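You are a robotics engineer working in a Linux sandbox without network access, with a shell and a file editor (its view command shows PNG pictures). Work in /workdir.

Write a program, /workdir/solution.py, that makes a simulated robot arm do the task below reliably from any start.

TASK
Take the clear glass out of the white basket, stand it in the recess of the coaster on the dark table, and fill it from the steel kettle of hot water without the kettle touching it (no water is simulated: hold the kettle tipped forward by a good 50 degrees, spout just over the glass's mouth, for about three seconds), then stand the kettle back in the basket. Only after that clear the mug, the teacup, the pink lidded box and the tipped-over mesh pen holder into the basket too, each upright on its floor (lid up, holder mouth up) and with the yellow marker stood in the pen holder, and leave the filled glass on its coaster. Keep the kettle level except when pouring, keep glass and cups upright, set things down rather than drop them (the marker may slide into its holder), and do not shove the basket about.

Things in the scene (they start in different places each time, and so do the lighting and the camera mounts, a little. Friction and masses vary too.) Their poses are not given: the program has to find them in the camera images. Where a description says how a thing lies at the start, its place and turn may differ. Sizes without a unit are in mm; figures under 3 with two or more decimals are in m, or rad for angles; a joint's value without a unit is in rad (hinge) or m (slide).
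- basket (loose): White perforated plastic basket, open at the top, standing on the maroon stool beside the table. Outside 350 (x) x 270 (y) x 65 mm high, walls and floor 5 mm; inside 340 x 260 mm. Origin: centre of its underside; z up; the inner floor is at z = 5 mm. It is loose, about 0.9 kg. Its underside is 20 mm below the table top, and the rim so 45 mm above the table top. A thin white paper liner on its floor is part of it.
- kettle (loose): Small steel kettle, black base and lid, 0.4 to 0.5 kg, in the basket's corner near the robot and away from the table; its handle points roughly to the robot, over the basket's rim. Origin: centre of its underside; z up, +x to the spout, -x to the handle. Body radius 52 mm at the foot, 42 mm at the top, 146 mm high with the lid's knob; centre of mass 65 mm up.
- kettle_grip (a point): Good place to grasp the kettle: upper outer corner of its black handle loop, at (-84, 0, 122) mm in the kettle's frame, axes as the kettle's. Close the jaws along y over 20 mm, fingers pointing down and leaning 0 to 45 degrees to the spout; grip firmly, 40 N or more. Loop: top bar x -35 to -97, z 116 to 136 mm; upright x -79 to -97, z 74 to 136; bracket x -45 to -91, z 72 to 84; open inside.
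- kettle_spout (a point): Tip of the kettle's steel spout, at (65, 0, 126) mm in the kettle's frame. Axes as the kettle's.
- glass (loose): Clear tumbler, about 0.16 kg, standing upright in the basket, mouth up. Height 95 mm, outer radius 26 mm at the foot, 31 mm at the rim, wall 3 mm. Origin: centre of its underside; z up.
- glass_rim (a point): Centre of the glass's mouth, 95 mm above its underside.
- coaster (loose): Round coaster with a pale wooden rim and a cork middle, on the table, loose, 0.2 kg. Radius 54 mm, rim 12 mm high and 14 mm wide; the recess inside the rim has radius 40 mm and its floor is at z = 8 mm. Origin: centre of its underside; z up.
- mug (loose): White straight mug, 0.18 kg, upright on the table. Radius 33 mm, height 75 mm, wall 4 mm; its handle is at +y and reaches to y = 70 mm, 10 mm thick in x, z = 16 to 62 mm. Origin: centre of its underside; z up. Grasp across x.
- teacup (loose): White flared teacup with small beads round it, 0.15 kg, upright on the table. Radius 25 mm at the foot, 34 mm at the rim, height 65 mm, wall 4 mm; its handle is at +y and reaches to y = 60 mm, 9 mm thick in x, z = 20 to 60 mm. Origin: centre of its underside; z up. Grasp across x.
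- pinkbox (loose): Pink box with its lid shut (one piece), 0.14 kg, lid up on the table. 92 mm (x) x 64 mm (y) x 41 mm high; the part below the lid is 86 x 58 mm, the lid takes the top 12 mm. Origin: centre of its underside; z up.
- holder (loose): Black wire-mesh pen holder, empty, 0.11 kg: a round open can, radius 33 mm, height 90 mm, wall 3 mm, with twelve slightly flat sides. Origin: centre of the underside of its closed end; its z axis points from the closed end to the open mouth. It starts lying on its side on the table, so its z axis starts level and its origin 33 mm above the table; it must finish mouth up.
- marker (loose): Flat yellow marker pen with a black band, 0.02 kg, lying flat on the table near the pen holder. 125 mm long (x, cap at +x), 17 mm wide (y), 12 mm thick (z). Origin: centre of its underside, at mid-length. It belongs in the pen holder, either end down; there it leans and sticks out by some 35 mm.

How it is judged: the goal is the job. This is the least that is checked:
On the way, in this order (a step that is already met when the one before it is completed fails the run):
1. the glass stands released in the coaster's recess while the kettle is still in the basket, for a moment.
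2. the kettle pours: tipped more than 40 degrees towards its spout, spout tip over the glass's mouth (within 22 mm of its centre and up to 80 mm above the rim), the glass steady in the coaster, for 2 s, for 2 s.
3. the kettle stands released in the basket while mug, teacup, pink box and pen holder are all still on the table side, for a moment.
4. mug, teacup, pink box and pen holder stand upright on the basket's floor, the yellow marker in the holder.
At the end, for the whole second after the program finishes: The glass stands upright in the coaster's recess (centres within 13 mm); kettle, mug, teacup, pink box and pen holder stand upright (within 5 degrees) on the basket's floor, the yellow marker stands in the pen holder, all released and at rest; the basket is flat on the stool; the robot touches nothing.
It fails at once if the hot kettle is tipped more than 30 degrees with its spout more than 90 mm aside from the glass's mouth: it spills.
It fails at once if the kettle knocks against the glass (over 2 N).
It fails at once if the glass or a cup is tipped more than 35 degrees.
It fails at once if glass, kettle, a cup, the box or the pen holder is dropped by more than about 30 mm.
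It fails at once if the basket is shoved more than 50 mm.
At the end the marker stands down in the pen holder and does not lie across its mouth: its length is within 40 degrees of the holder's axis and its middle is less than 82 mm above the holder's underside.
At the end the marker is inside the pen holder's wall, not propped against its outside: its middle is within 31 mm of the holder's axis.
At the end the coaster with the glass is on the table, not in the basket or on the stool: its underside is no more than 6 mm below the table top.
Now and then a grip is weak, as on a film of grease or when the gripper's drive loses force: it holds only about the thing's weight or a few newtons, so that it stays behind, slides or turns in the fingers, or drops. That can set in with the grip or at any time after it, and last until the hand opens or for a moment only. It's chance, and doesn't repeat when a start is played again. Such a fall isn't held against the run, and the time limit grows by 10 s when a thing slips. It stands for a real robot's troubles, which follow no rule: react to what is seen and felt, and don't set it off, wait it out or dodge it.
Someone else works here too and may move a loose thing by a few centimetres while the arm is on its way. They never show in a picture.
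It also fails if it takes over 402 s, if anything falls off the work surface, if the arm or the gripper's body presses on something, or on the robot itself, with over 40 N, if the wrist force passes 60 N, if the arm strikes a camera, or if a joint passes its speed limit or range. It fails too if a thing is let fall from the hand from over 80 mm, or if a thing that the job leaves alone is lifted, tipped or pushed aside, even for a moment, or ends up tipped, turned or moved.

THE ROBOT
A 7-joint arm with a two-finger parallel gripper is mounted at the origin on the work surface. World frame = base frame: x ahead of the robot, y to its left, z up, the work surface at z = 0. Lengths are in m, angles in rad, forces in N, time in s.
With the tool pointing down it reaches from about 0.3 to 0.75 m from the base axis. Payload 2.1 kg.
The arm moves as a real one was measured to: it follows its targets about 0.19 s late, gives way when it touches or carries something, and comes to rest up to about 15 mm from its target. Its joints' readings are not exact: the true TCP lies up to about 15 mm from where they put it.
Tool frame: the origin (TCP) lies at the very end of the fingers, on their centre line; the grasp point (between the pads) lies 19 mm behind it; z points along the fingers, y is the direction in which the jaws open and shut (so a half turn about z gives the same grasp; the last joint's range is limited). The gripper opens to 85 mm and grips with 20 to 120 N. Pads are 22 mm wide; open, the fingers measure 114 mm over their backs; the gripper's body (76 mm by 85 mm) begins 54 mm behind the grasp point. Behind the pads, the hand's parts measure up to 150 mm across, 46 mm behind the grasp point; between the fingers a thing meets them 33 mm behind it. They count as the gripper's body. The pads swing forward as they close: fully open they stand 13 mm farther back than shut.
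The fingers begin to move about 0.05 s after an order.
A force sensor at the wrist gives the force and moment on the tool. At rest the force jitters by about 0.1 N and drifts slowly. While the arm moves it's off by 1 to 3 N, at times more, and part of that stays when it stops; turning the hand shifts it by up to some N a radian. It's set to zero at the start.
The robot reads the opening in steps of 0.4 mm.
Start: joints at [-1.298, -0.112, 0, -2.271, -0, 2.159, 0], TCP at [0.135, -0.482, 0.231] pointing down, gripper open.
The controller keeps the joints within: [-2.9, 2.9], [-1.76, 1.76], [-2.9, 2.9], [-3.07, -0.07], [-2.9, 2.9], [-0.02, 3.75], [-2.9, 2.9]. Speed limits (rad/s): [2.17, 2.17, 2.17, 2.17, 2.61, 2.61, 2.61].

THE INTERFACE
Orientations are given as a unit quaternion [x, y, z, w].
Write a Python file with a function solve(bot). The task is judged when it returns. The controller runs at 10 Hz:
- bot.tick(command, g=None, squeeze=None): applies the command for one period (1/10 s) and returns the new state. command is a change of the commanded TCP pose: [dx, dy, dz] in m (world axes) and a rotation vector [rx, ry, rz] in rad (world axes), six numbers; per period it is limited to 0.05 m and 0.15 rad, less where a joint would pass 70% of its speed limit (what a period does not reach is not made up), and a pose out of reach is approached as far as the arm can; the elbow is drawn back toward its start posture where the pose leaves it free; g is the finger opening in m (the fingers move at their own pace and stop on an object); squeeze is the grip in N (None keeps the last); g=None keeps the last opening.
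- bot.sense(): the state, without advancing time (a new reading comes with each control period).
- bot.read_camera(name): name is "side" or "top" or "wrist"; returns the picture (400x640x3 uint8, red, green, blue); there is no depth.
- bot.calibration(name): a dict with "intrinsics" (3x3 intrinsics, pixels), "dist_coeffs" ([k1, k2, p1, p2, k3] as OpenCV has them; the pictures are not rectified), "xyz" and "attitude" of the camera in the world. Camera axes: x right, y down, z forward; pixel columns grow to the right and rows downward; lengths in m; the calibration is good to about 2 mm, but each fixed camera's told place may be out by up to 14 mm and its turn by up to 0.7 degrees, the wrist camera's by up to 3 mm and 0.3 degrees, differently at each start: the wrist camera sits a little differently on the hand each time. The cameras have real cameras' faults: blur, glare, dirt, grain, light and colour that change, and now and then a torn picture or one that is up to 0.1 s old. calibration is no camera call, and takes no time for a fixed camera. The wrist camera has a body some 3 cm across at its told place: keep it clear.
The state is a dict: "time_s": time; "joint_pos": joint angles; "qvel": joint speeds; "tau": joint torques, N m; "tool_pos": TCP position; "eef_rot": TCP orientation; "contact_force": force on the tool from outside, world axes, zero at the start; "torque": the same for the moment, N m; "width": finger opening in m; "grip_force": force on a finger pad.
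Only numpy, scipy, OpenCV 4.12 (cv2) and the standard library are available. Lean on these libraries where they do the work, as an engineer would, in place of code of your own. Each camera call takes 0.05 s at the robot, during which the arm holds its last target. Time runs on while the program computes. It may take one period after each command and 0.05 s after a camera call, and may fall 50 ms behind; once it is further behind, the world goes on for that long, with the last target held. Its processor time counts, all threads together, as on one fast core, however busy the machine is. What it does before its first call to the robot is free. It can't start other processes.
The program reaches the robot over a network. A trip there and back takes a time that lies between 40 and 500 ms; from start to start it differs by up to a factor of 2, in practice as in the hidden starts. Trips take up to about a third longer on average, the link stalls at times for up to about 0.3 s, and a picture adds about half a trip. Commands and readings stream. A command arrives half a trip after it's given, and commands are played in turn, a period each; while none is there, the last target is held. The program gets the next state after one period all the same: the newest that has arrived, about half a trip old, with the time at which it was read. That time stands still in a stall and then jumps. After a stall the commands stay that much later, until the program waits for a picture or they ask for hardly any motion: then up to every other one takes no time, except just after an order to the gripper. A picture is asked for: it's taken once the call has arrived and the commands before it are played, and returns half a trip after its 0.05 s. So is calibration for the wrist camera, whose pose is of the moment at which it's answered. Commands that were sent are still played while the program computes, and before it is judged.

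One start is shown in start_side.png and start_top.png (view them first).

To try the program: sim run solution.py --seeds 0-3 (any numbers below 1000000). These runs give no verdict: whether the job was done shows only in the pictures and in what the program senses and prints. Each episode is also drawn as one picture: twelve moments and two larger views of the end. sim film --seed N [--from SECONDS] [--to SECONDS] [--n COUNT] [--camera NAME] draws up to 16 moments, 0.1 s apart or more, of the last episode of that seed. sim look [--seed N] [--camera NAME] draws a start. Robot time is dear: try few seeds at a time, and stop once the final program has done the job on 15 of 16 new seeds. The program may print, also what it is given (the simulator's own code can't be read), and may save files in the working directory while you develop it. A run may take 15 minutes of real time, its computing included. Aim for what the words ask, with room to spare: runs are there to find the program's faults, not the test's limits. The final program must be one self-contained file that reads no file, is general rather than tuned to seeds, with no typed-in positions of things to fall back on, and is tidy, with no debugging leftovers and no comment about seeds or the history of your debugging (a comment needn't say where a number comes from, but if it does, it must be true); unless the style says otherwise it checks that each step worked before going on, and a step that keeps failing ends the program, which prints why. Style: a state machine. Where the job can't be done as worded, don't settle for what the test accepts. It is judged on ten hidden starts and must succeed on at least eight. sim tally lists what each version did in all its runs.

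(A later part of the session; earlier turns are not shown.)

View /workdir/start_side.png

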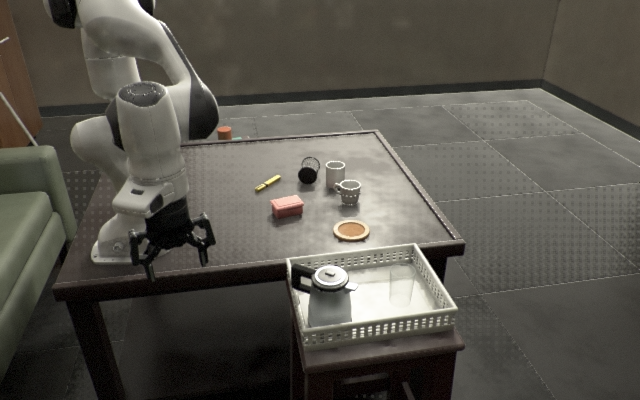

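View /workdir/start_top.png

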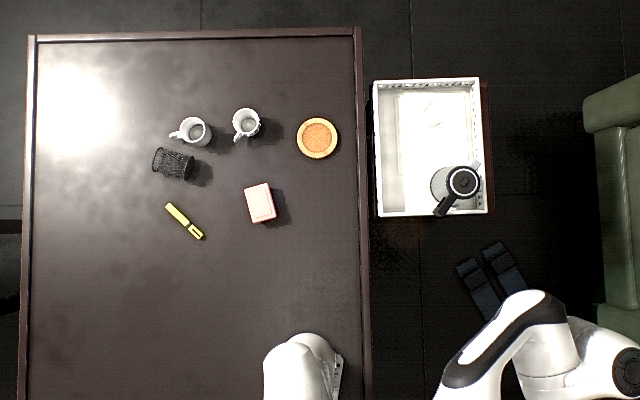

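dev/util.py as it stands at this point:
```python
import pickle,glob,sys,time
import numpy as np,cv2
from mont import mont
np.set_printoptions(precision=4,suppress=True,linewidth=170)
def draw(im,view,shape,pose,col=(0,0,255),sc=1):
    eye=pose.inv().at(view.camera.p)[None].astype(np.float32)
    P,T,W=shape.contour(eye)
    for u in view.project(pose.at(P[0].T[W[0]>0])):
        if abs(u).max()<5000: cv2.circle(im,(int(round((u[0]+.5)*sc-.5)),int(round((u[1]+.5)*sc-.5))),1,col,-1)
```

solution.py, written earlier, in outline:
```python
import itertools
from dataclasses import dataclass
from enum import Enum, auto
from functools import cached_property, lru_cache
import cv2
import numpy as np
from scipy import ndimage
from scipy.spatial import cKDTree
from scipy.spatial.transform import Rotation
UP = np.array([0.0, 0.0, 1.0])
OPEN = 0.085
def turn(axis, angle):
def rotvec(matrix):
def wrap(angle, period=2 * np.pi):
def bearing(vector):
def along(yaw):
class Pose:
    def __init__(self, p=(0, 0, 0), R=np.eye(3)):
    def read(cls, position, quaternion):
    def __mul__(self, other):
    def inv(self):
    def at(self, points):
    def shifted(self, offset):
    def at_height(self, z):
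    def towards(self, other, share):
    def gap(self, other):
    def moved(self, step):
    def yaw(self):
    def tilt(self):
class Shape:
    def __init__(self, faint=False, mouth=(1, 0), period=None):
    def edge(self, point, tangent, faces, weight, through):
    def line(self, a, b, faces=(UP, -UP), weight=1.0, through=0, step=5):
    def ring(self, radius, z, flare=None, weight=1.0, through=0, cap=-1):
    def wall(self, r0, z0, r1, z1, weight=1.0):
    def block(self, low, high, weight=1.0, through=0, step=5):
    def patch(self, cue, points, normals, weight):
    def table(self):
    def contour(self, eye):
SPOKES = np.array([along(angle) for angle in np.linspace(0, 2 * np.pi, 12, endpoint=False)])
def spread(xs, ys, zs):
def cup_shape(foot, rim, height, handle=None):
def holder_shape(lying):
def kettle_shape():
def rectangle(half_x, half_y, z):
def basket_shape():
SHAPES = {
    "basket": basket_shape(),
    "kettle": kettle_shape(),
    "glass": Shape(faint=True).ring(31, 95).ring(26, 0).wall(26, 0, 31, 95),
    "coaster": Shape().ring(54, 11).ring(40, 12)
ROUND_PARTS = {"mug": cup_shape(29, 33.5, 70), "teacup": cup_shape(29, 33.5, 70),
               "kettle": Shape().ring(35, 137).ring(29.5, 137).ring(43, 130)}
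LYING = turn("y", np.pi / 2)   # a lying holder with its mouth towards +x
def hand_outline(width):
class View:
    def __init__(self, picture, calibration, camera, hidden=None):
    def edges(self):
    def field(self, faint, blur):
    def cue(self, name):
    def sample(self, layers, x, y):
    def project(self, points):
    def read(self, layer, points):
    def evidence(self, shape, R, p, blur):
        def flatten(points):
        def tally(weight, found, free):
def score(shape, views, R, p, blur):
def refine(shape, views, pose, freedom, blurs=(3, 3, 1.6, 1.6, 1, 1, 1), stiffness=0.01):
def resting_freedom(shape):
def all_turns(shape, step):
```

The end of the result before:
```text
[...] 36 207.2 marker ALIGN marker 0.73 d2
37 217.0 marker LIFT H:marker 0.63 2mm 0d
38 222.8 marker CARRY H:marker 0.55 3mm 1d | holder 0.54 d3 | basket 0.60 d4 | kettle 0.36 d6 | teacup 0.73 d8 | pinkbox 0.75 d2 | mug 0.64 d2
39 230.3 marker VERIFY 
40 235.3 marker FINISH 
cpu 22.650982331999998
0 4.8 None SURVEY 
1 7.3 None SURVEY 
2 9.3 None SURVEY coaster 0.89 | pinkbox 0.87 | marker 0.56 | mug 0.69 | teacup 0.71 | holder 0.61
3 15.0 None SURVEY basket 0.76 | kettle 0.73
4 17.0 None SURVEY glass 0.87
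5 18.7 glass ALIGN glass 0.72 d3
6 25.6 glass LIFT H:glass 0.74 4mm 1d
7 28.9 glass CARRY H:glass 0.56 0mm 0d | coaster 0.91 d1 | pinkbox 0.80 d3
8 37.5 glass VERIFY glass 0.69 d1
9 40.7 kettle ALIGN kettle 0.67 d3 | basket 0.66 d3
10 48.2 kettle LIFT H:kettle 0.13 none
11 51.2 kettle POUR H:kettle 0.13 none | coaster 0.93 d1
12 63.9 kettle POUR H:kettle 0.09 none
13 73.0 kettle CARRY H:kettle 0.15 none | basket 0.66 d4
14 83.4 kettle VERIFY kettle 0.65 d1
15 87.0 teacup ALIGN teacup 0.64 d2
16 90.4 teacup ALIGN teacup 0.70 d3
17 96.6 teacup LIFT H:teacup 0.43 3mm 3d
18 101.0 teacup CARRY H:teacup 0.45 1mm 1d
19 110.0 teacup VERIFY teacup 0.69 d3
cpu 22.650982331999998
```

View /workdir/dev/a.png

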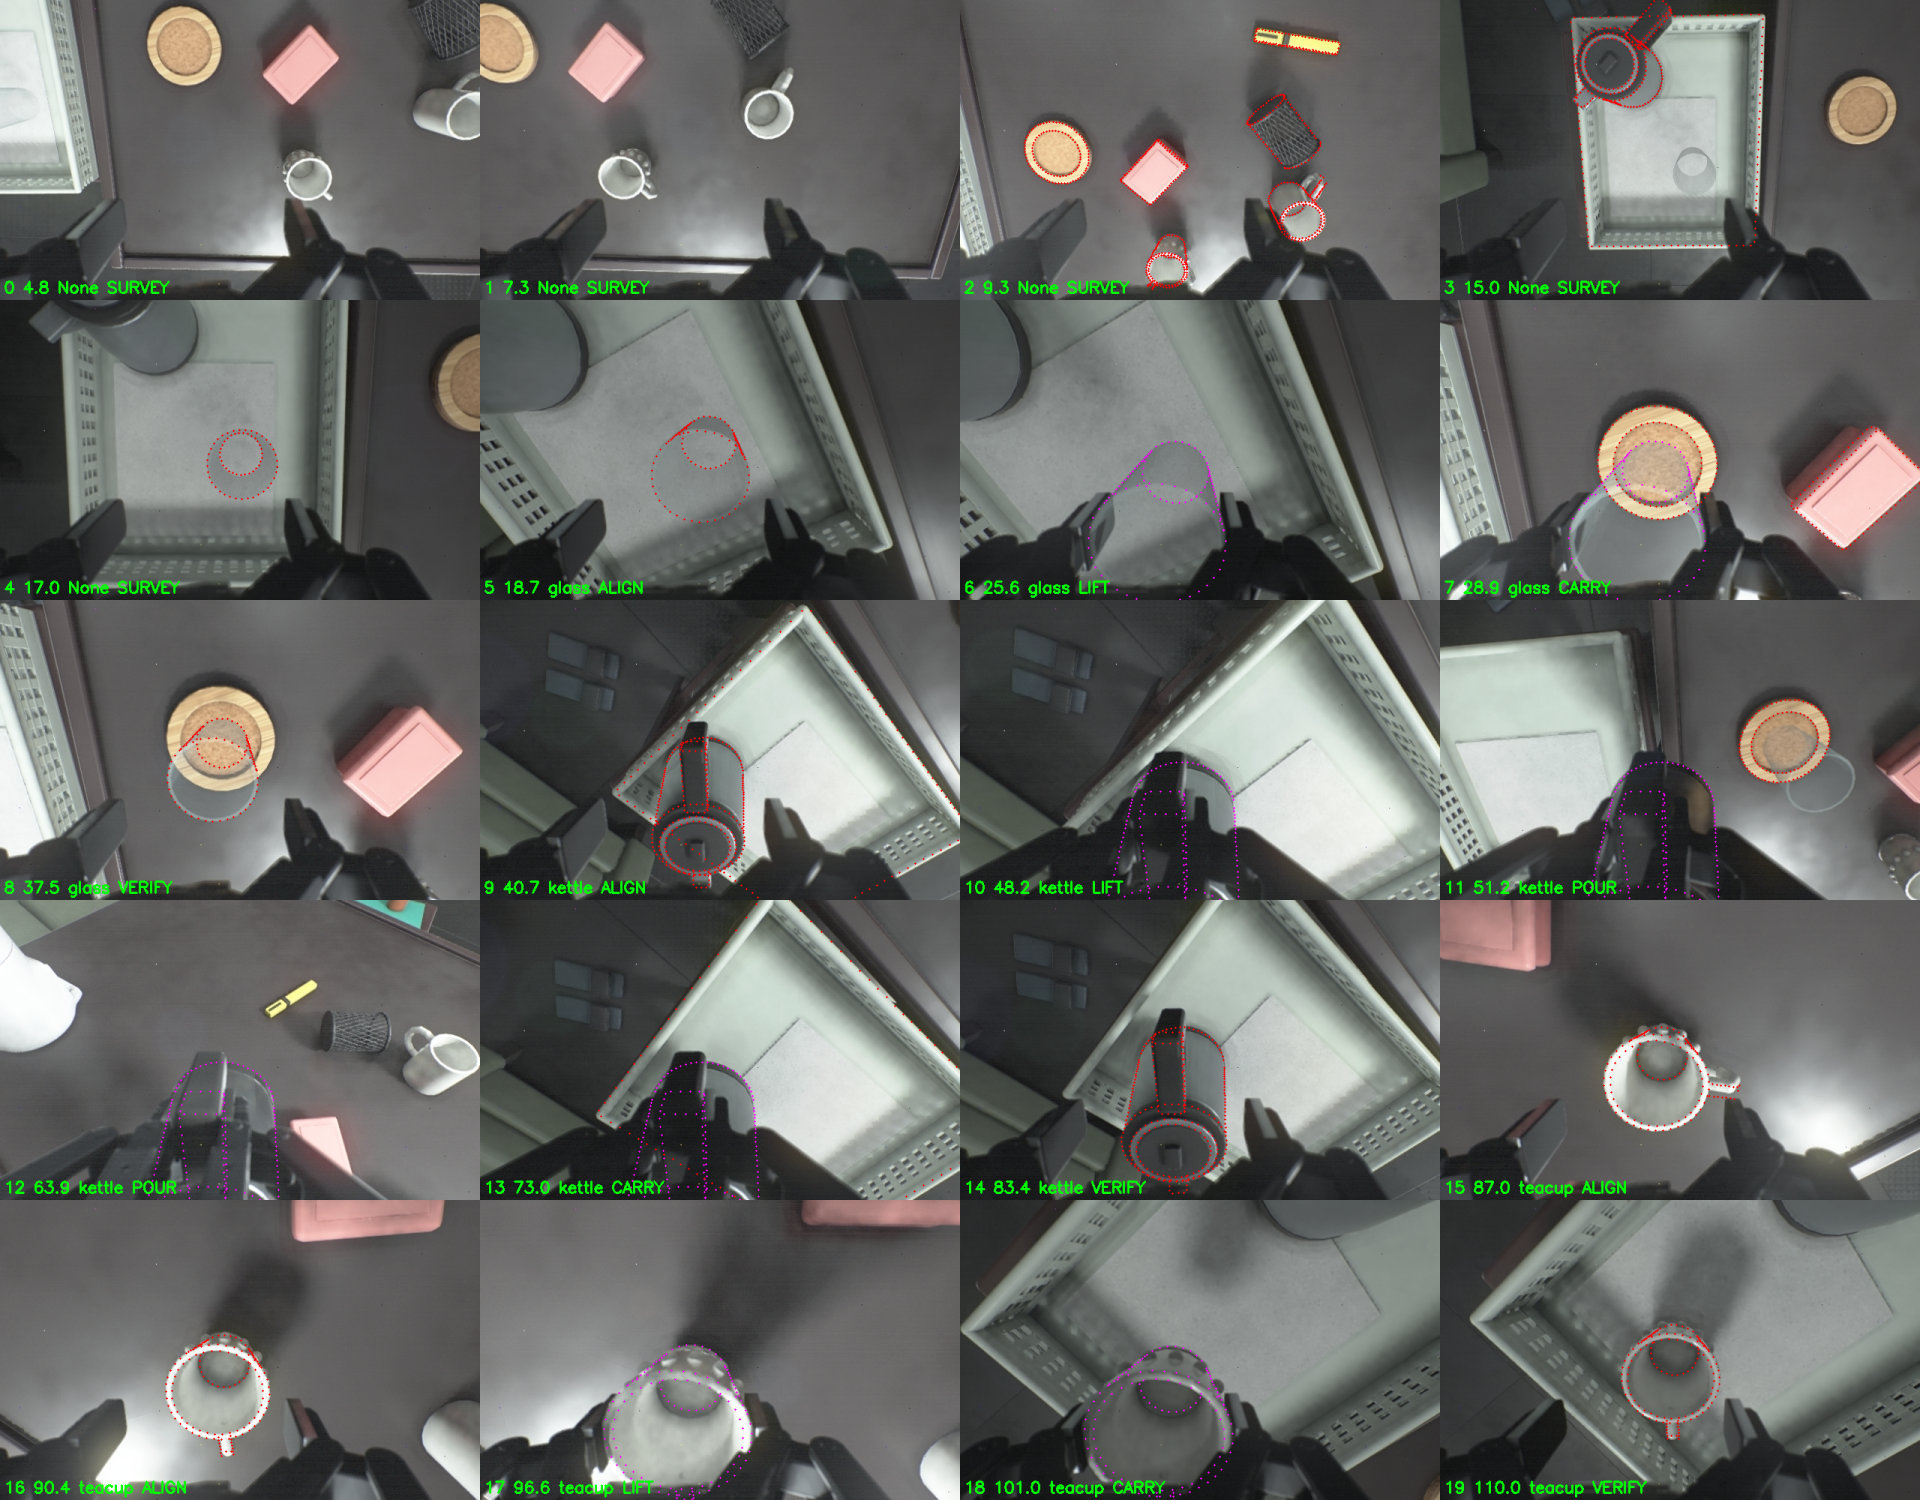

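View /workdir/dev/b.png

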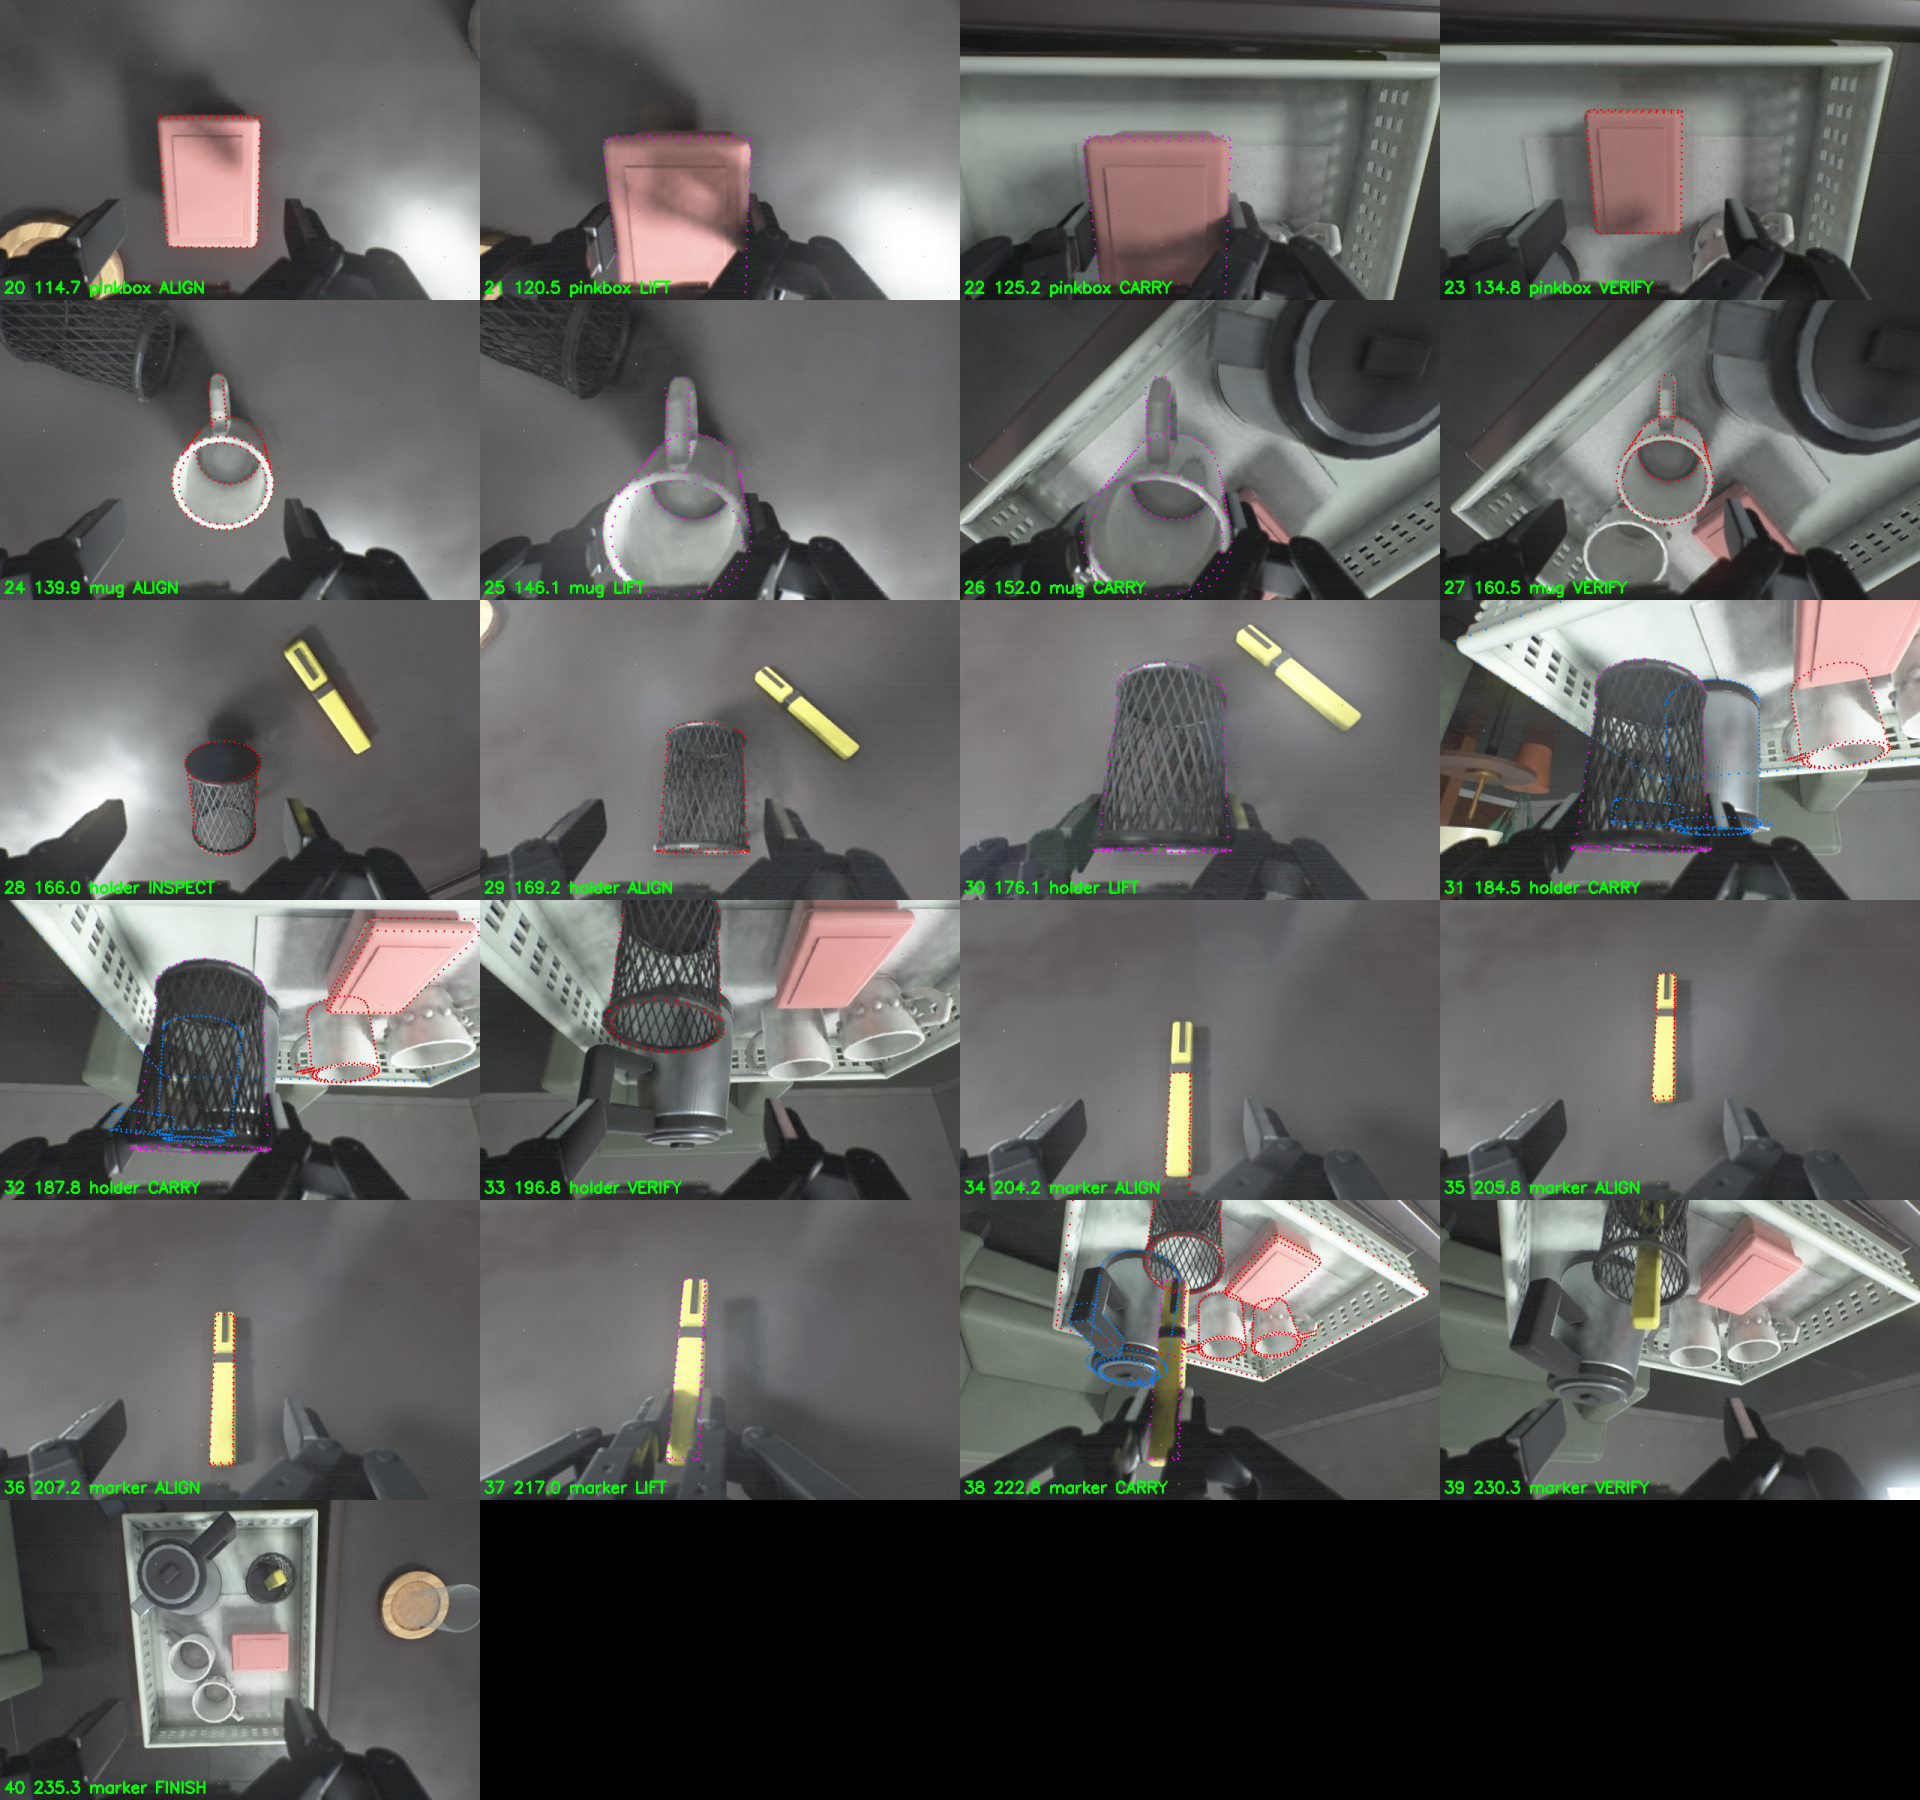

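```bash
cd /workdir/dev; cat > tr.py <<'E'
from util import *
L=pickle.load(open('../data/r%s.pkl'%sys.argv[1],'rb'))
if len(sys.argv)==2:
    ev=L['ev'];print(' '.join('%s%s %.1f'%('\n%.0f %s: '%(a[0],a[2]) if a[1] in('INSPECT','RECOVER') else '',a[1],b[0]-a[0]) for a,b in zip(ev,ev[1:])))
    for t in L['ticks']:
        if t['k'].get('g') is not None and t['st'] in('GRASP','RELEASE') and (t['k']['g']==0 or t['st']=='RELEASE' and t['grip_force']>1): print('%.1f'%t['time_s'],t['st'],np.round(t['p']*1000,1),'err',np.round(t['err']*1000,1),'w %.1f gf %.0f'%(t['width']*1000,t['grip_force']),np.round(t['contact_force'],1))
else:
    a,b=float(sys.argv[2]),float(sys.argv[3])
    for t in [t for t in L['ticks'] if a<=t['time_s']<=b][::int(sys.argv[4]) if len(sys.argv)>4 else 1]:
        print('%.2f'%t['time_s'],t['st'][:5],np.round(t['p']*1000).astype(int),np.round(t['err'][:3]*1000).astype(int),'w %.1f gf %.1f'%(t['width']*1000,t['grip_force']),np.round(t['contact_force'],1),np.round(t['torque'],2),t['k'] or '')
E
python3 tr.py 316338; python3 tr.py 316338 43 49 2;python3 tr.py 316338 73 83 2
cat > t6.py <<'E'
from util import *
sys.path.insert(0,'..')
from solution import *
L=pickle.load(open('../data/r316338.pkl','rb'))
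out=[]
for i in(10,11,12,13):
    v=L['views'][i];V=View(v['im'],v['cal'],Pose(*v['cam']),v['hidden']);im=(255*(V.image[...,::-1]/255.)**.5).astype(np.uint8)
    cv2.polylines(im,[v['hidden']],1,(0,255,0));out.append(im[170:400,140:420])
mont(out,4,'a.png',1.7)
E
python3 t6.py
```

View /workdir/dev/a.png

```text
SURVEY 16.9 CHOOSE 0.0 
17 glass: INSPECT 0.0 ALIGN 1.7 GRASP 5.4 LIFT 1.5 CARRY 3.3 SET_DOWN 5.9 RELEASE 1.8 VERIFY 0.9 CHOOSE 0.0 
38 kettle: INSPECT 0.0 ALIGN 3.1 GRASP 6.1 LIFT 1.5 POUR 19.0 CARRY 5.8 SET_DOWN 7.6 RELEASE 1.8 VERIFY 1.0 CHOOSE 0.0 
83 teacup: INSPECT 0.0 ALIGN 7.0 GRASP 4.6 LIFT 1.5 CARRY 4.5 SET_DOWN 6.4 RELEASE 1.7 VERIFY 0.9 CHOOSE 0.0 
110 pinkbox: INSPECT 0.0 ALIGN 4.7 GRASP 4.2 LIFT 1.6 CARRY 4.7 SET_DOWN 6.9 RELEASE 1.6 VERIFY 1.2 CHOOSE 0.0 
135 mug: INSPECT 0.0 ALIGN 5.1 GRASP 4.6 LIFT 1.6 CARRY 6.0 SET_DOWN 5.6 RELEASE 1.9 VERIFY 1.0 CHOOSE 0.0 
161 holder: INSPECT 5.5 ALIGN 3.2 GRASP 5.3 LIFT 1.5 CARRY 11.7 SET_DOWN 6.4 RELEASE 1.7 VERIFY 0.9 CHOOSE 0.0 
197 marker: INSPECT 0.0 ALIGN 10.5 GRASP 8.2 LIFT 1.6 CARRY 5.8 SET_DOWN 4.9 RELEASE 1.7 VERIFY 0.9 CHOOSE 0.0
23.2 GRASP [ 577.4 -302.8   45.6] err [ 4.2 -2.8 -1.6 -1.7  1.2 -1. ] w 85.1 gf 0 [0.4 0.5 0.2]
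34.9 RELEASE [493.6 -31.6  67.6] err [-2.1 -0.5 -0.  -1.9  5.5 -1.6] w 59.8 gf 54 [-1.9  0.9  5.4]
46.0 GRASP [ 379.5 -357.5   87. ] err [-2.1  1.2  1.2 -2.   0.3 -0.9] w 59.8 gf 0 [0.2 0.2 0.3]
80.7 RELEASE [ 399.7 -341.6   87.1] err [-2.4  1.2  0.1  5.1 11.8 -1.2] w 18.3 gf 109 [-2.6  2.5  7.4]
94.4 GRASP [680.  150.8  30.6] err [ 1.4  0.5 -0.6  0.2 -8.5 -0.4] w 85.1 gf 0 [-0.1  0.8  0.1]
107.5 RELEASE [ 635.  -360.    17.7] err [ 0.3 -0.5 -0.  -0.7 -0.8 -3.8] w 64.6 gf 55 [-1.1  1.9  3.2]
118.1 GRASP [518.3 133.7  10.7] err [ 1.1 -0.5 -0.7 -5.8 -0.5 -4.1] w 85.1 gf 0 [0.2 0.4 0. ]
132.2 RELEASE [ 562.7 -285.4   -3. ] err [-0.1  0.4 -0.   3.5  1.3  1.1] w 63.1 gf 56 [-1.4  0.7  5.7]
143.8 GRASP [583.7 359.1  39.2] err [ 0.  -0.2  0.8 -1.1 -1.5 -0.6] w 85.1 gf 0 [0.4 0.6 0. ]
157.8 RELEASE [ 568.2 -393.    25.8] err [  1.7  -3.3   0.  -11.8  -4.9   4.4] w 63.5 gf 60 [-1.6  2.4  5.3]
173.9 GRASP [468.4 346.1  21.3] err [ 1.1  0.9 -0.5  0.1 -1.6 -0.5] w 85.1 gf 0 [ 0.1  1.3 -0.4]
194.2 RELEASE [ 450.2 -288.6   53.7] err [-1.1  1.  -0.   9.9  1.8 -3.9] w 65.3 gf 56 [-1.5  1.9  6.1]
214.7 GRASP [328.7 380.2   9. ] err [ 1.8  2.7  2.9 -1.4 -1.5 -2.4] w 45.1 gf 2 [-1.7  0.   3. ]
227.7 RELEASE [ 451.  -270.6   97.8] err [ 0.8  0.9 -1.6  1.6 -5.9  6.3] w 15.4 gf 52 [0.1 0.7 0.2]
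43.01 GRASP [ 377 -356  173] [0 0 0] w 59.8 gf 0.0 [0.1 0.3 0. ] [ 0.19  0.19 -0.  ] 
43.21 GRASP [ 377 -357  173] [ 0  0 -4] w 59.8 gf 0.0 [-0.   0.5  0.1] [0.2 0.2 0. ] 
43.44 GRASP [ 377 -356  173] [  0   0 -16] w 59.8 gf 0.0 [-0.   0.5  0.1] [0.17 0.18 0.01] 
43.62 GRASP [ 377 -357  173] [  0   0 -33] w 59.8 gf 0.0 [0.3 0.4 0.5] [0.2  0.21 0.01] 
43.83 GRASP [ 378 -358  167] [ -1   2 -46] w 59.8 gf 0.0 [0.5 0.8 0.3] [0.19 0.2  0.01] 
44.02 GRASP [ 379 -360  154] [ -2   4 -50] w 59.8 gf 0.0 [0.7 0.7 1. ] [ 0.19  0.17 -0.01] 
44.23 GRASP [ 379 -361  135] [ -2   5 -42] w 59.8 gf 0.0 [-0.5  0.3  0.3] [0.2  0.19 0.02] 
44.42 GRASP [ 378 -361  117] [ -1   5 -29] w 59.8 gf 0.0 [0.3 0.7 0.2] [0.21 0.17 0.01] 
44.63 GRASP [ 379 -361  101] [ -1   5 -13] w 59.8 gf 0.0 [0.5 0.8 0.5] [0.21 0.18 0.01] 
45.20 GRASP [ 380 -361   90] [-2  5 -1] w 59.8 gf 0.0 [0.2 0.4 0.4] [ 0.2   0.19 -0.01] 
45.38 GRASP [ 380 -361   90] [-2  5 -1] w 59.8 gf 0.0 [0.2 0.4 0.3] [0.18 0.19 0.01] 
45.58 GRASP [ 380 -361   90] [-3  4 -1] w 59.8 gf 0.0 [ 0.4 -0.2  0.6] [0.18 0.17 0.01] 
46.05 GRASP [ 380 -357   87] [-2  1  1] w 59.8 gf 0.0 [0.2 0.3 0.3] [0.18 0.2  0.  ] 
46.29 GRASP [ 380 -357   87] [-2  1  1] w 59.8 gf 0.0 [0.1 0.2 0.3] [0.17 0.21 0.  ] 
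46.84 LIFT [ 380 -357   87] [-2  1  3] w 18.3 gf 107.3 [-0.6  1.1  2.4] [0.24 0.51 0.02] 
47.03 LIFT [ 380 -357   87] [-2  1 14] w 18.3 gf 107.4 [-0.7  1.2  2.4] [ 0.22  0.51 -0.01] 
47.23 LIFT [ 380 -357   87] [-2  1 26] w 18.3 gf 107.2 [-0.3  0.6  1.3] [0.14 0.44 0.  ] 
47.43 LIFT [ 380 -358   88] [-3  1 28] w 18.3 gf 107.3 [ 0.4 -0.2 -3.4] [0.34 0.47 0.02] 
47.62 LIFT [ 379 -357   89] [-2  1 26] w 18.3 gf 107.4 [-0.   0.1 -5.1] [0.56 0.64 0.01] 
48.44 POUR [ 379 -356  100] [-2  0 21] w 18.3 gf 107.4 [ 0.3  0.4 -4.6] [0.52 0.6  0.01] 
48.64 POUR [ 379 -356  100] [-2  0 55] w 18.3 gf 107.4 [ 0.4  0.3 -4.8] [0.52 0.64 0.01] 
48.77 POUR [ 379 -356  100] [-2  0 76] w 18.3 gf 107.4 [ 0.7  0.3 -5.1] [0.51 0.62 0.01] 
73.37 SET_D [ 393 -337  150] [ 7 -3 11] w 18.3 gf 107.5 [ 0.2  0.2 -4.5] [ 0.61  0.4  -0.01] 
73.51 SET_D [ 393 -337  150] [ 4 -4  8] w 18.3 gf 107.5 [ 0.2  0.2 -4.4] [0.58 0.41 0.01] 
73.69 SET_D [ 393 -337  150] [ 4 -4  8] w 18.3 gf 107.5 [ 0.1  0.3 -4.5] [0.6  0.42 0.01] 
74.41 SET_D [ 391 -338  148] [ 7 -3 10] w 18.3 gf 107.5 [ 0.3  0.4 -4.6] [0.59 0.39 0.02] 
74.59 SET_D [ 391 -338  148] [ 7 -3  9] w 18.3 gf 107.5 [ 0.2  0.3 -4.7] [ 0.58  0.41 -0.01] 
74.83 SET_D [ 391 -338  148] [ 7 -3 -2] w 18.3 gf 107.5 [ 0.2  0.4 -4.7] [0.59 0.42 0.01] 
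75.01 SET_D [ 391 -337  148] [  7  -3 -19] w 18.3 gf 107.5 [ 0.3  0.3 -4.4] [0.59 0.41 0.  ] 
75.22 SET_D [ 391 -337  144] [  7  -3 -32] w 18.3 gf 107.5 [ 0.2  0.4 -3.9] [0.56 0.41 0.01] 
75.43 SET_D [ 390 -337  130] [  8  -4 -29] w 18.3 gf 107.5 [-0.1  0.9 -4.8] [0.57 0.41 0.  ] 
75.62 SET_D [ 389 -336  112] [  8  -4 -12] w 18.3 gf 107.5 [ 0.2  0.3 -4.4] [0.6  0.42 0.01] 
75.82 SET_D [ 389 -336   96] [ 9 -4  3] w 18.3 gf 107.5 [ 0.2  0.5 -5.2] [ 0.61  0.43 -0.  ] 
76.36 SET_D [ 390 -338   92] [ 7 -3  8] w 18.3 gf 107.6 [-0.1  0.2 -3.7] [ 0.46  0.44 -0.01] 
76.57 SET_D [ 390 -338   91] [ 7 -3  8] w 18.3 gf 107.6 [-0.2  0.2 -3.5] [ 0.45  0.46 -0.04] 
77.08 SET_D [ 390 -337   91] [ 7 -3  8] w 18.3 gf 107.6 [-0.1  0.2 -3.5] [ 0.46  0.44 -0.03] 
77.29 SET_D [ 390 -337   91] [ 7 -3  8] w 18.3 gf 107.6 [-0.1  0.1 -3.5] [ 0.43  0.44 -0.02] 
77.46 SET_D [ 391 -337   92] [ 7 -3  8] w 18.3 gf 107.5 [-0.1  0.3 -4.6] [ 0.55  0.5  -0.02] 
78.08 SET_D [ 397 -340   94] [ 1 -1  2] w 18.3 gf 107.5 [ 0.2  0.2 -4.9] [0.59 0.53 0.  ] 
78.29 SET_D [ 397 -339   94] [ 1 -1 -1] w 18.3 gf 107.5 [ 0.   0.4 -4.9] [ 0.59  0.54 -0.  ] 
78.50 SET_D [ 397 -339   94] [ 0 -1 -4] w 18.3 gf 107.5 [ 0.1  0.2 -4.7] [ 0.6   0.54 -0.01] 
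78.69 SET_D [ 397 -340   94] [ 0 -1 -6] w 18.3 gf 107.5 [ 0.3  0.5 -4.8] [ 0.58  0.53 -0.01] 
78.88 SET_D [ 397 -340   91] [ 0 -1 -7] w 18.3 gf 107.5 [ 0.1  0.2 -4.6] [0.59 0.54 0.  ] 
79.10 SET_D [ 398 -340   88] [-1  0 -7] w 18.3 gf 107.6 [ 0.1  0.4 -3.3] [ 0.5   0.52 -0.01] 
79.29 SET_D [ 399 -341   88] [-1  0 -9] w 18.3 gf 107.8 [-0.4  1.1 -1.8] [ 0.45  0.56 -0.04] 
79.50 SET_D [ 399 -341   87] [ -2   1 -12] w 18.3 gf 108.1 [-0.7  1.3  0.4] [ 0.47  0.77 -0.07] 
79.68 SET_D [ 399 -341   87] [ -2   1 -14] w 18.3 gf 108.3 [-1.1  1.6  2.3] [ 0.5   0.9  -0.07] 
79.88 SET_D [ 399 -341   87] [ -2   1 -14] w 18.3 gf 108.5 [-1.7  1.9  4. ] [ 0.56  1.02 -0.08] 
80.42 SET_D [ 400 -342   87] [-2  1 -7] w 18.3 gf 108.7 [-2.   2.1  4.9] [ 0.59  1.08 -0.08] 
80.62 SET_D [ 400 -342   87] [-2  1  0] w 18.3 gf 108.7 [-2.1  2.1  5. ] [ 0.55  1.1  -0.12] 
80.82 RELEA [ 400 -342   87] [-3  2  0] w 18.3 gf 108.6 [-1.7  1.7  5.2] [ 0.44  0.82 -0.05] 
81.02 RELEA [ 401 -342   87] [-4  2  0] w 19.1 gf 67.0 [  5.8  -3.2 -10. ] [ 0.02 -0.64  0.13] 
81.60 RELEA [ 401 -342   87] [-4  2  3] w 59.8 gf 0.0 [0.2 0.4 0.3] [0.22 0.22 0.01] 
81.76 RELEA [ 401 -342   87] [-4  2 22] w 59.8 gf 0.0 [0.1 0.3 0.4] [0.21 0.22 0.  ] 
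81.98 RELEA [ 401 -342   87] [-4  1 49] w 59.8 gf 0.0 [0.1 0.4 0.4] [0.22 0.21 0.01] 
82.19 RELEA [ 404 -344   91] [-6  3 64] w 59.8 gf 0.0 [ 0.7  0.2 -0.7] [0.23 0.25 0.  ] 
82.39 RELEA [ 407 -346  110] [-9  6 47] w 59.8 gf 0.0 [ 0.1  0.2 -0.3] [0.24 0.24 0.  ] {'g': 0.085}
82.58 VERIF [ 408 -347  137] [-11   6  21] w 59.8 gf 0.0 [-0.7  0.3  1. ] [0.2  0.23 0.01] 
82.78 VERIF [ 408 -346  151] [-10   5   6] w 70.5 gf 0.0 [0.9 0.6 0.6] [ 0.23  0.25 -0.  ]
```

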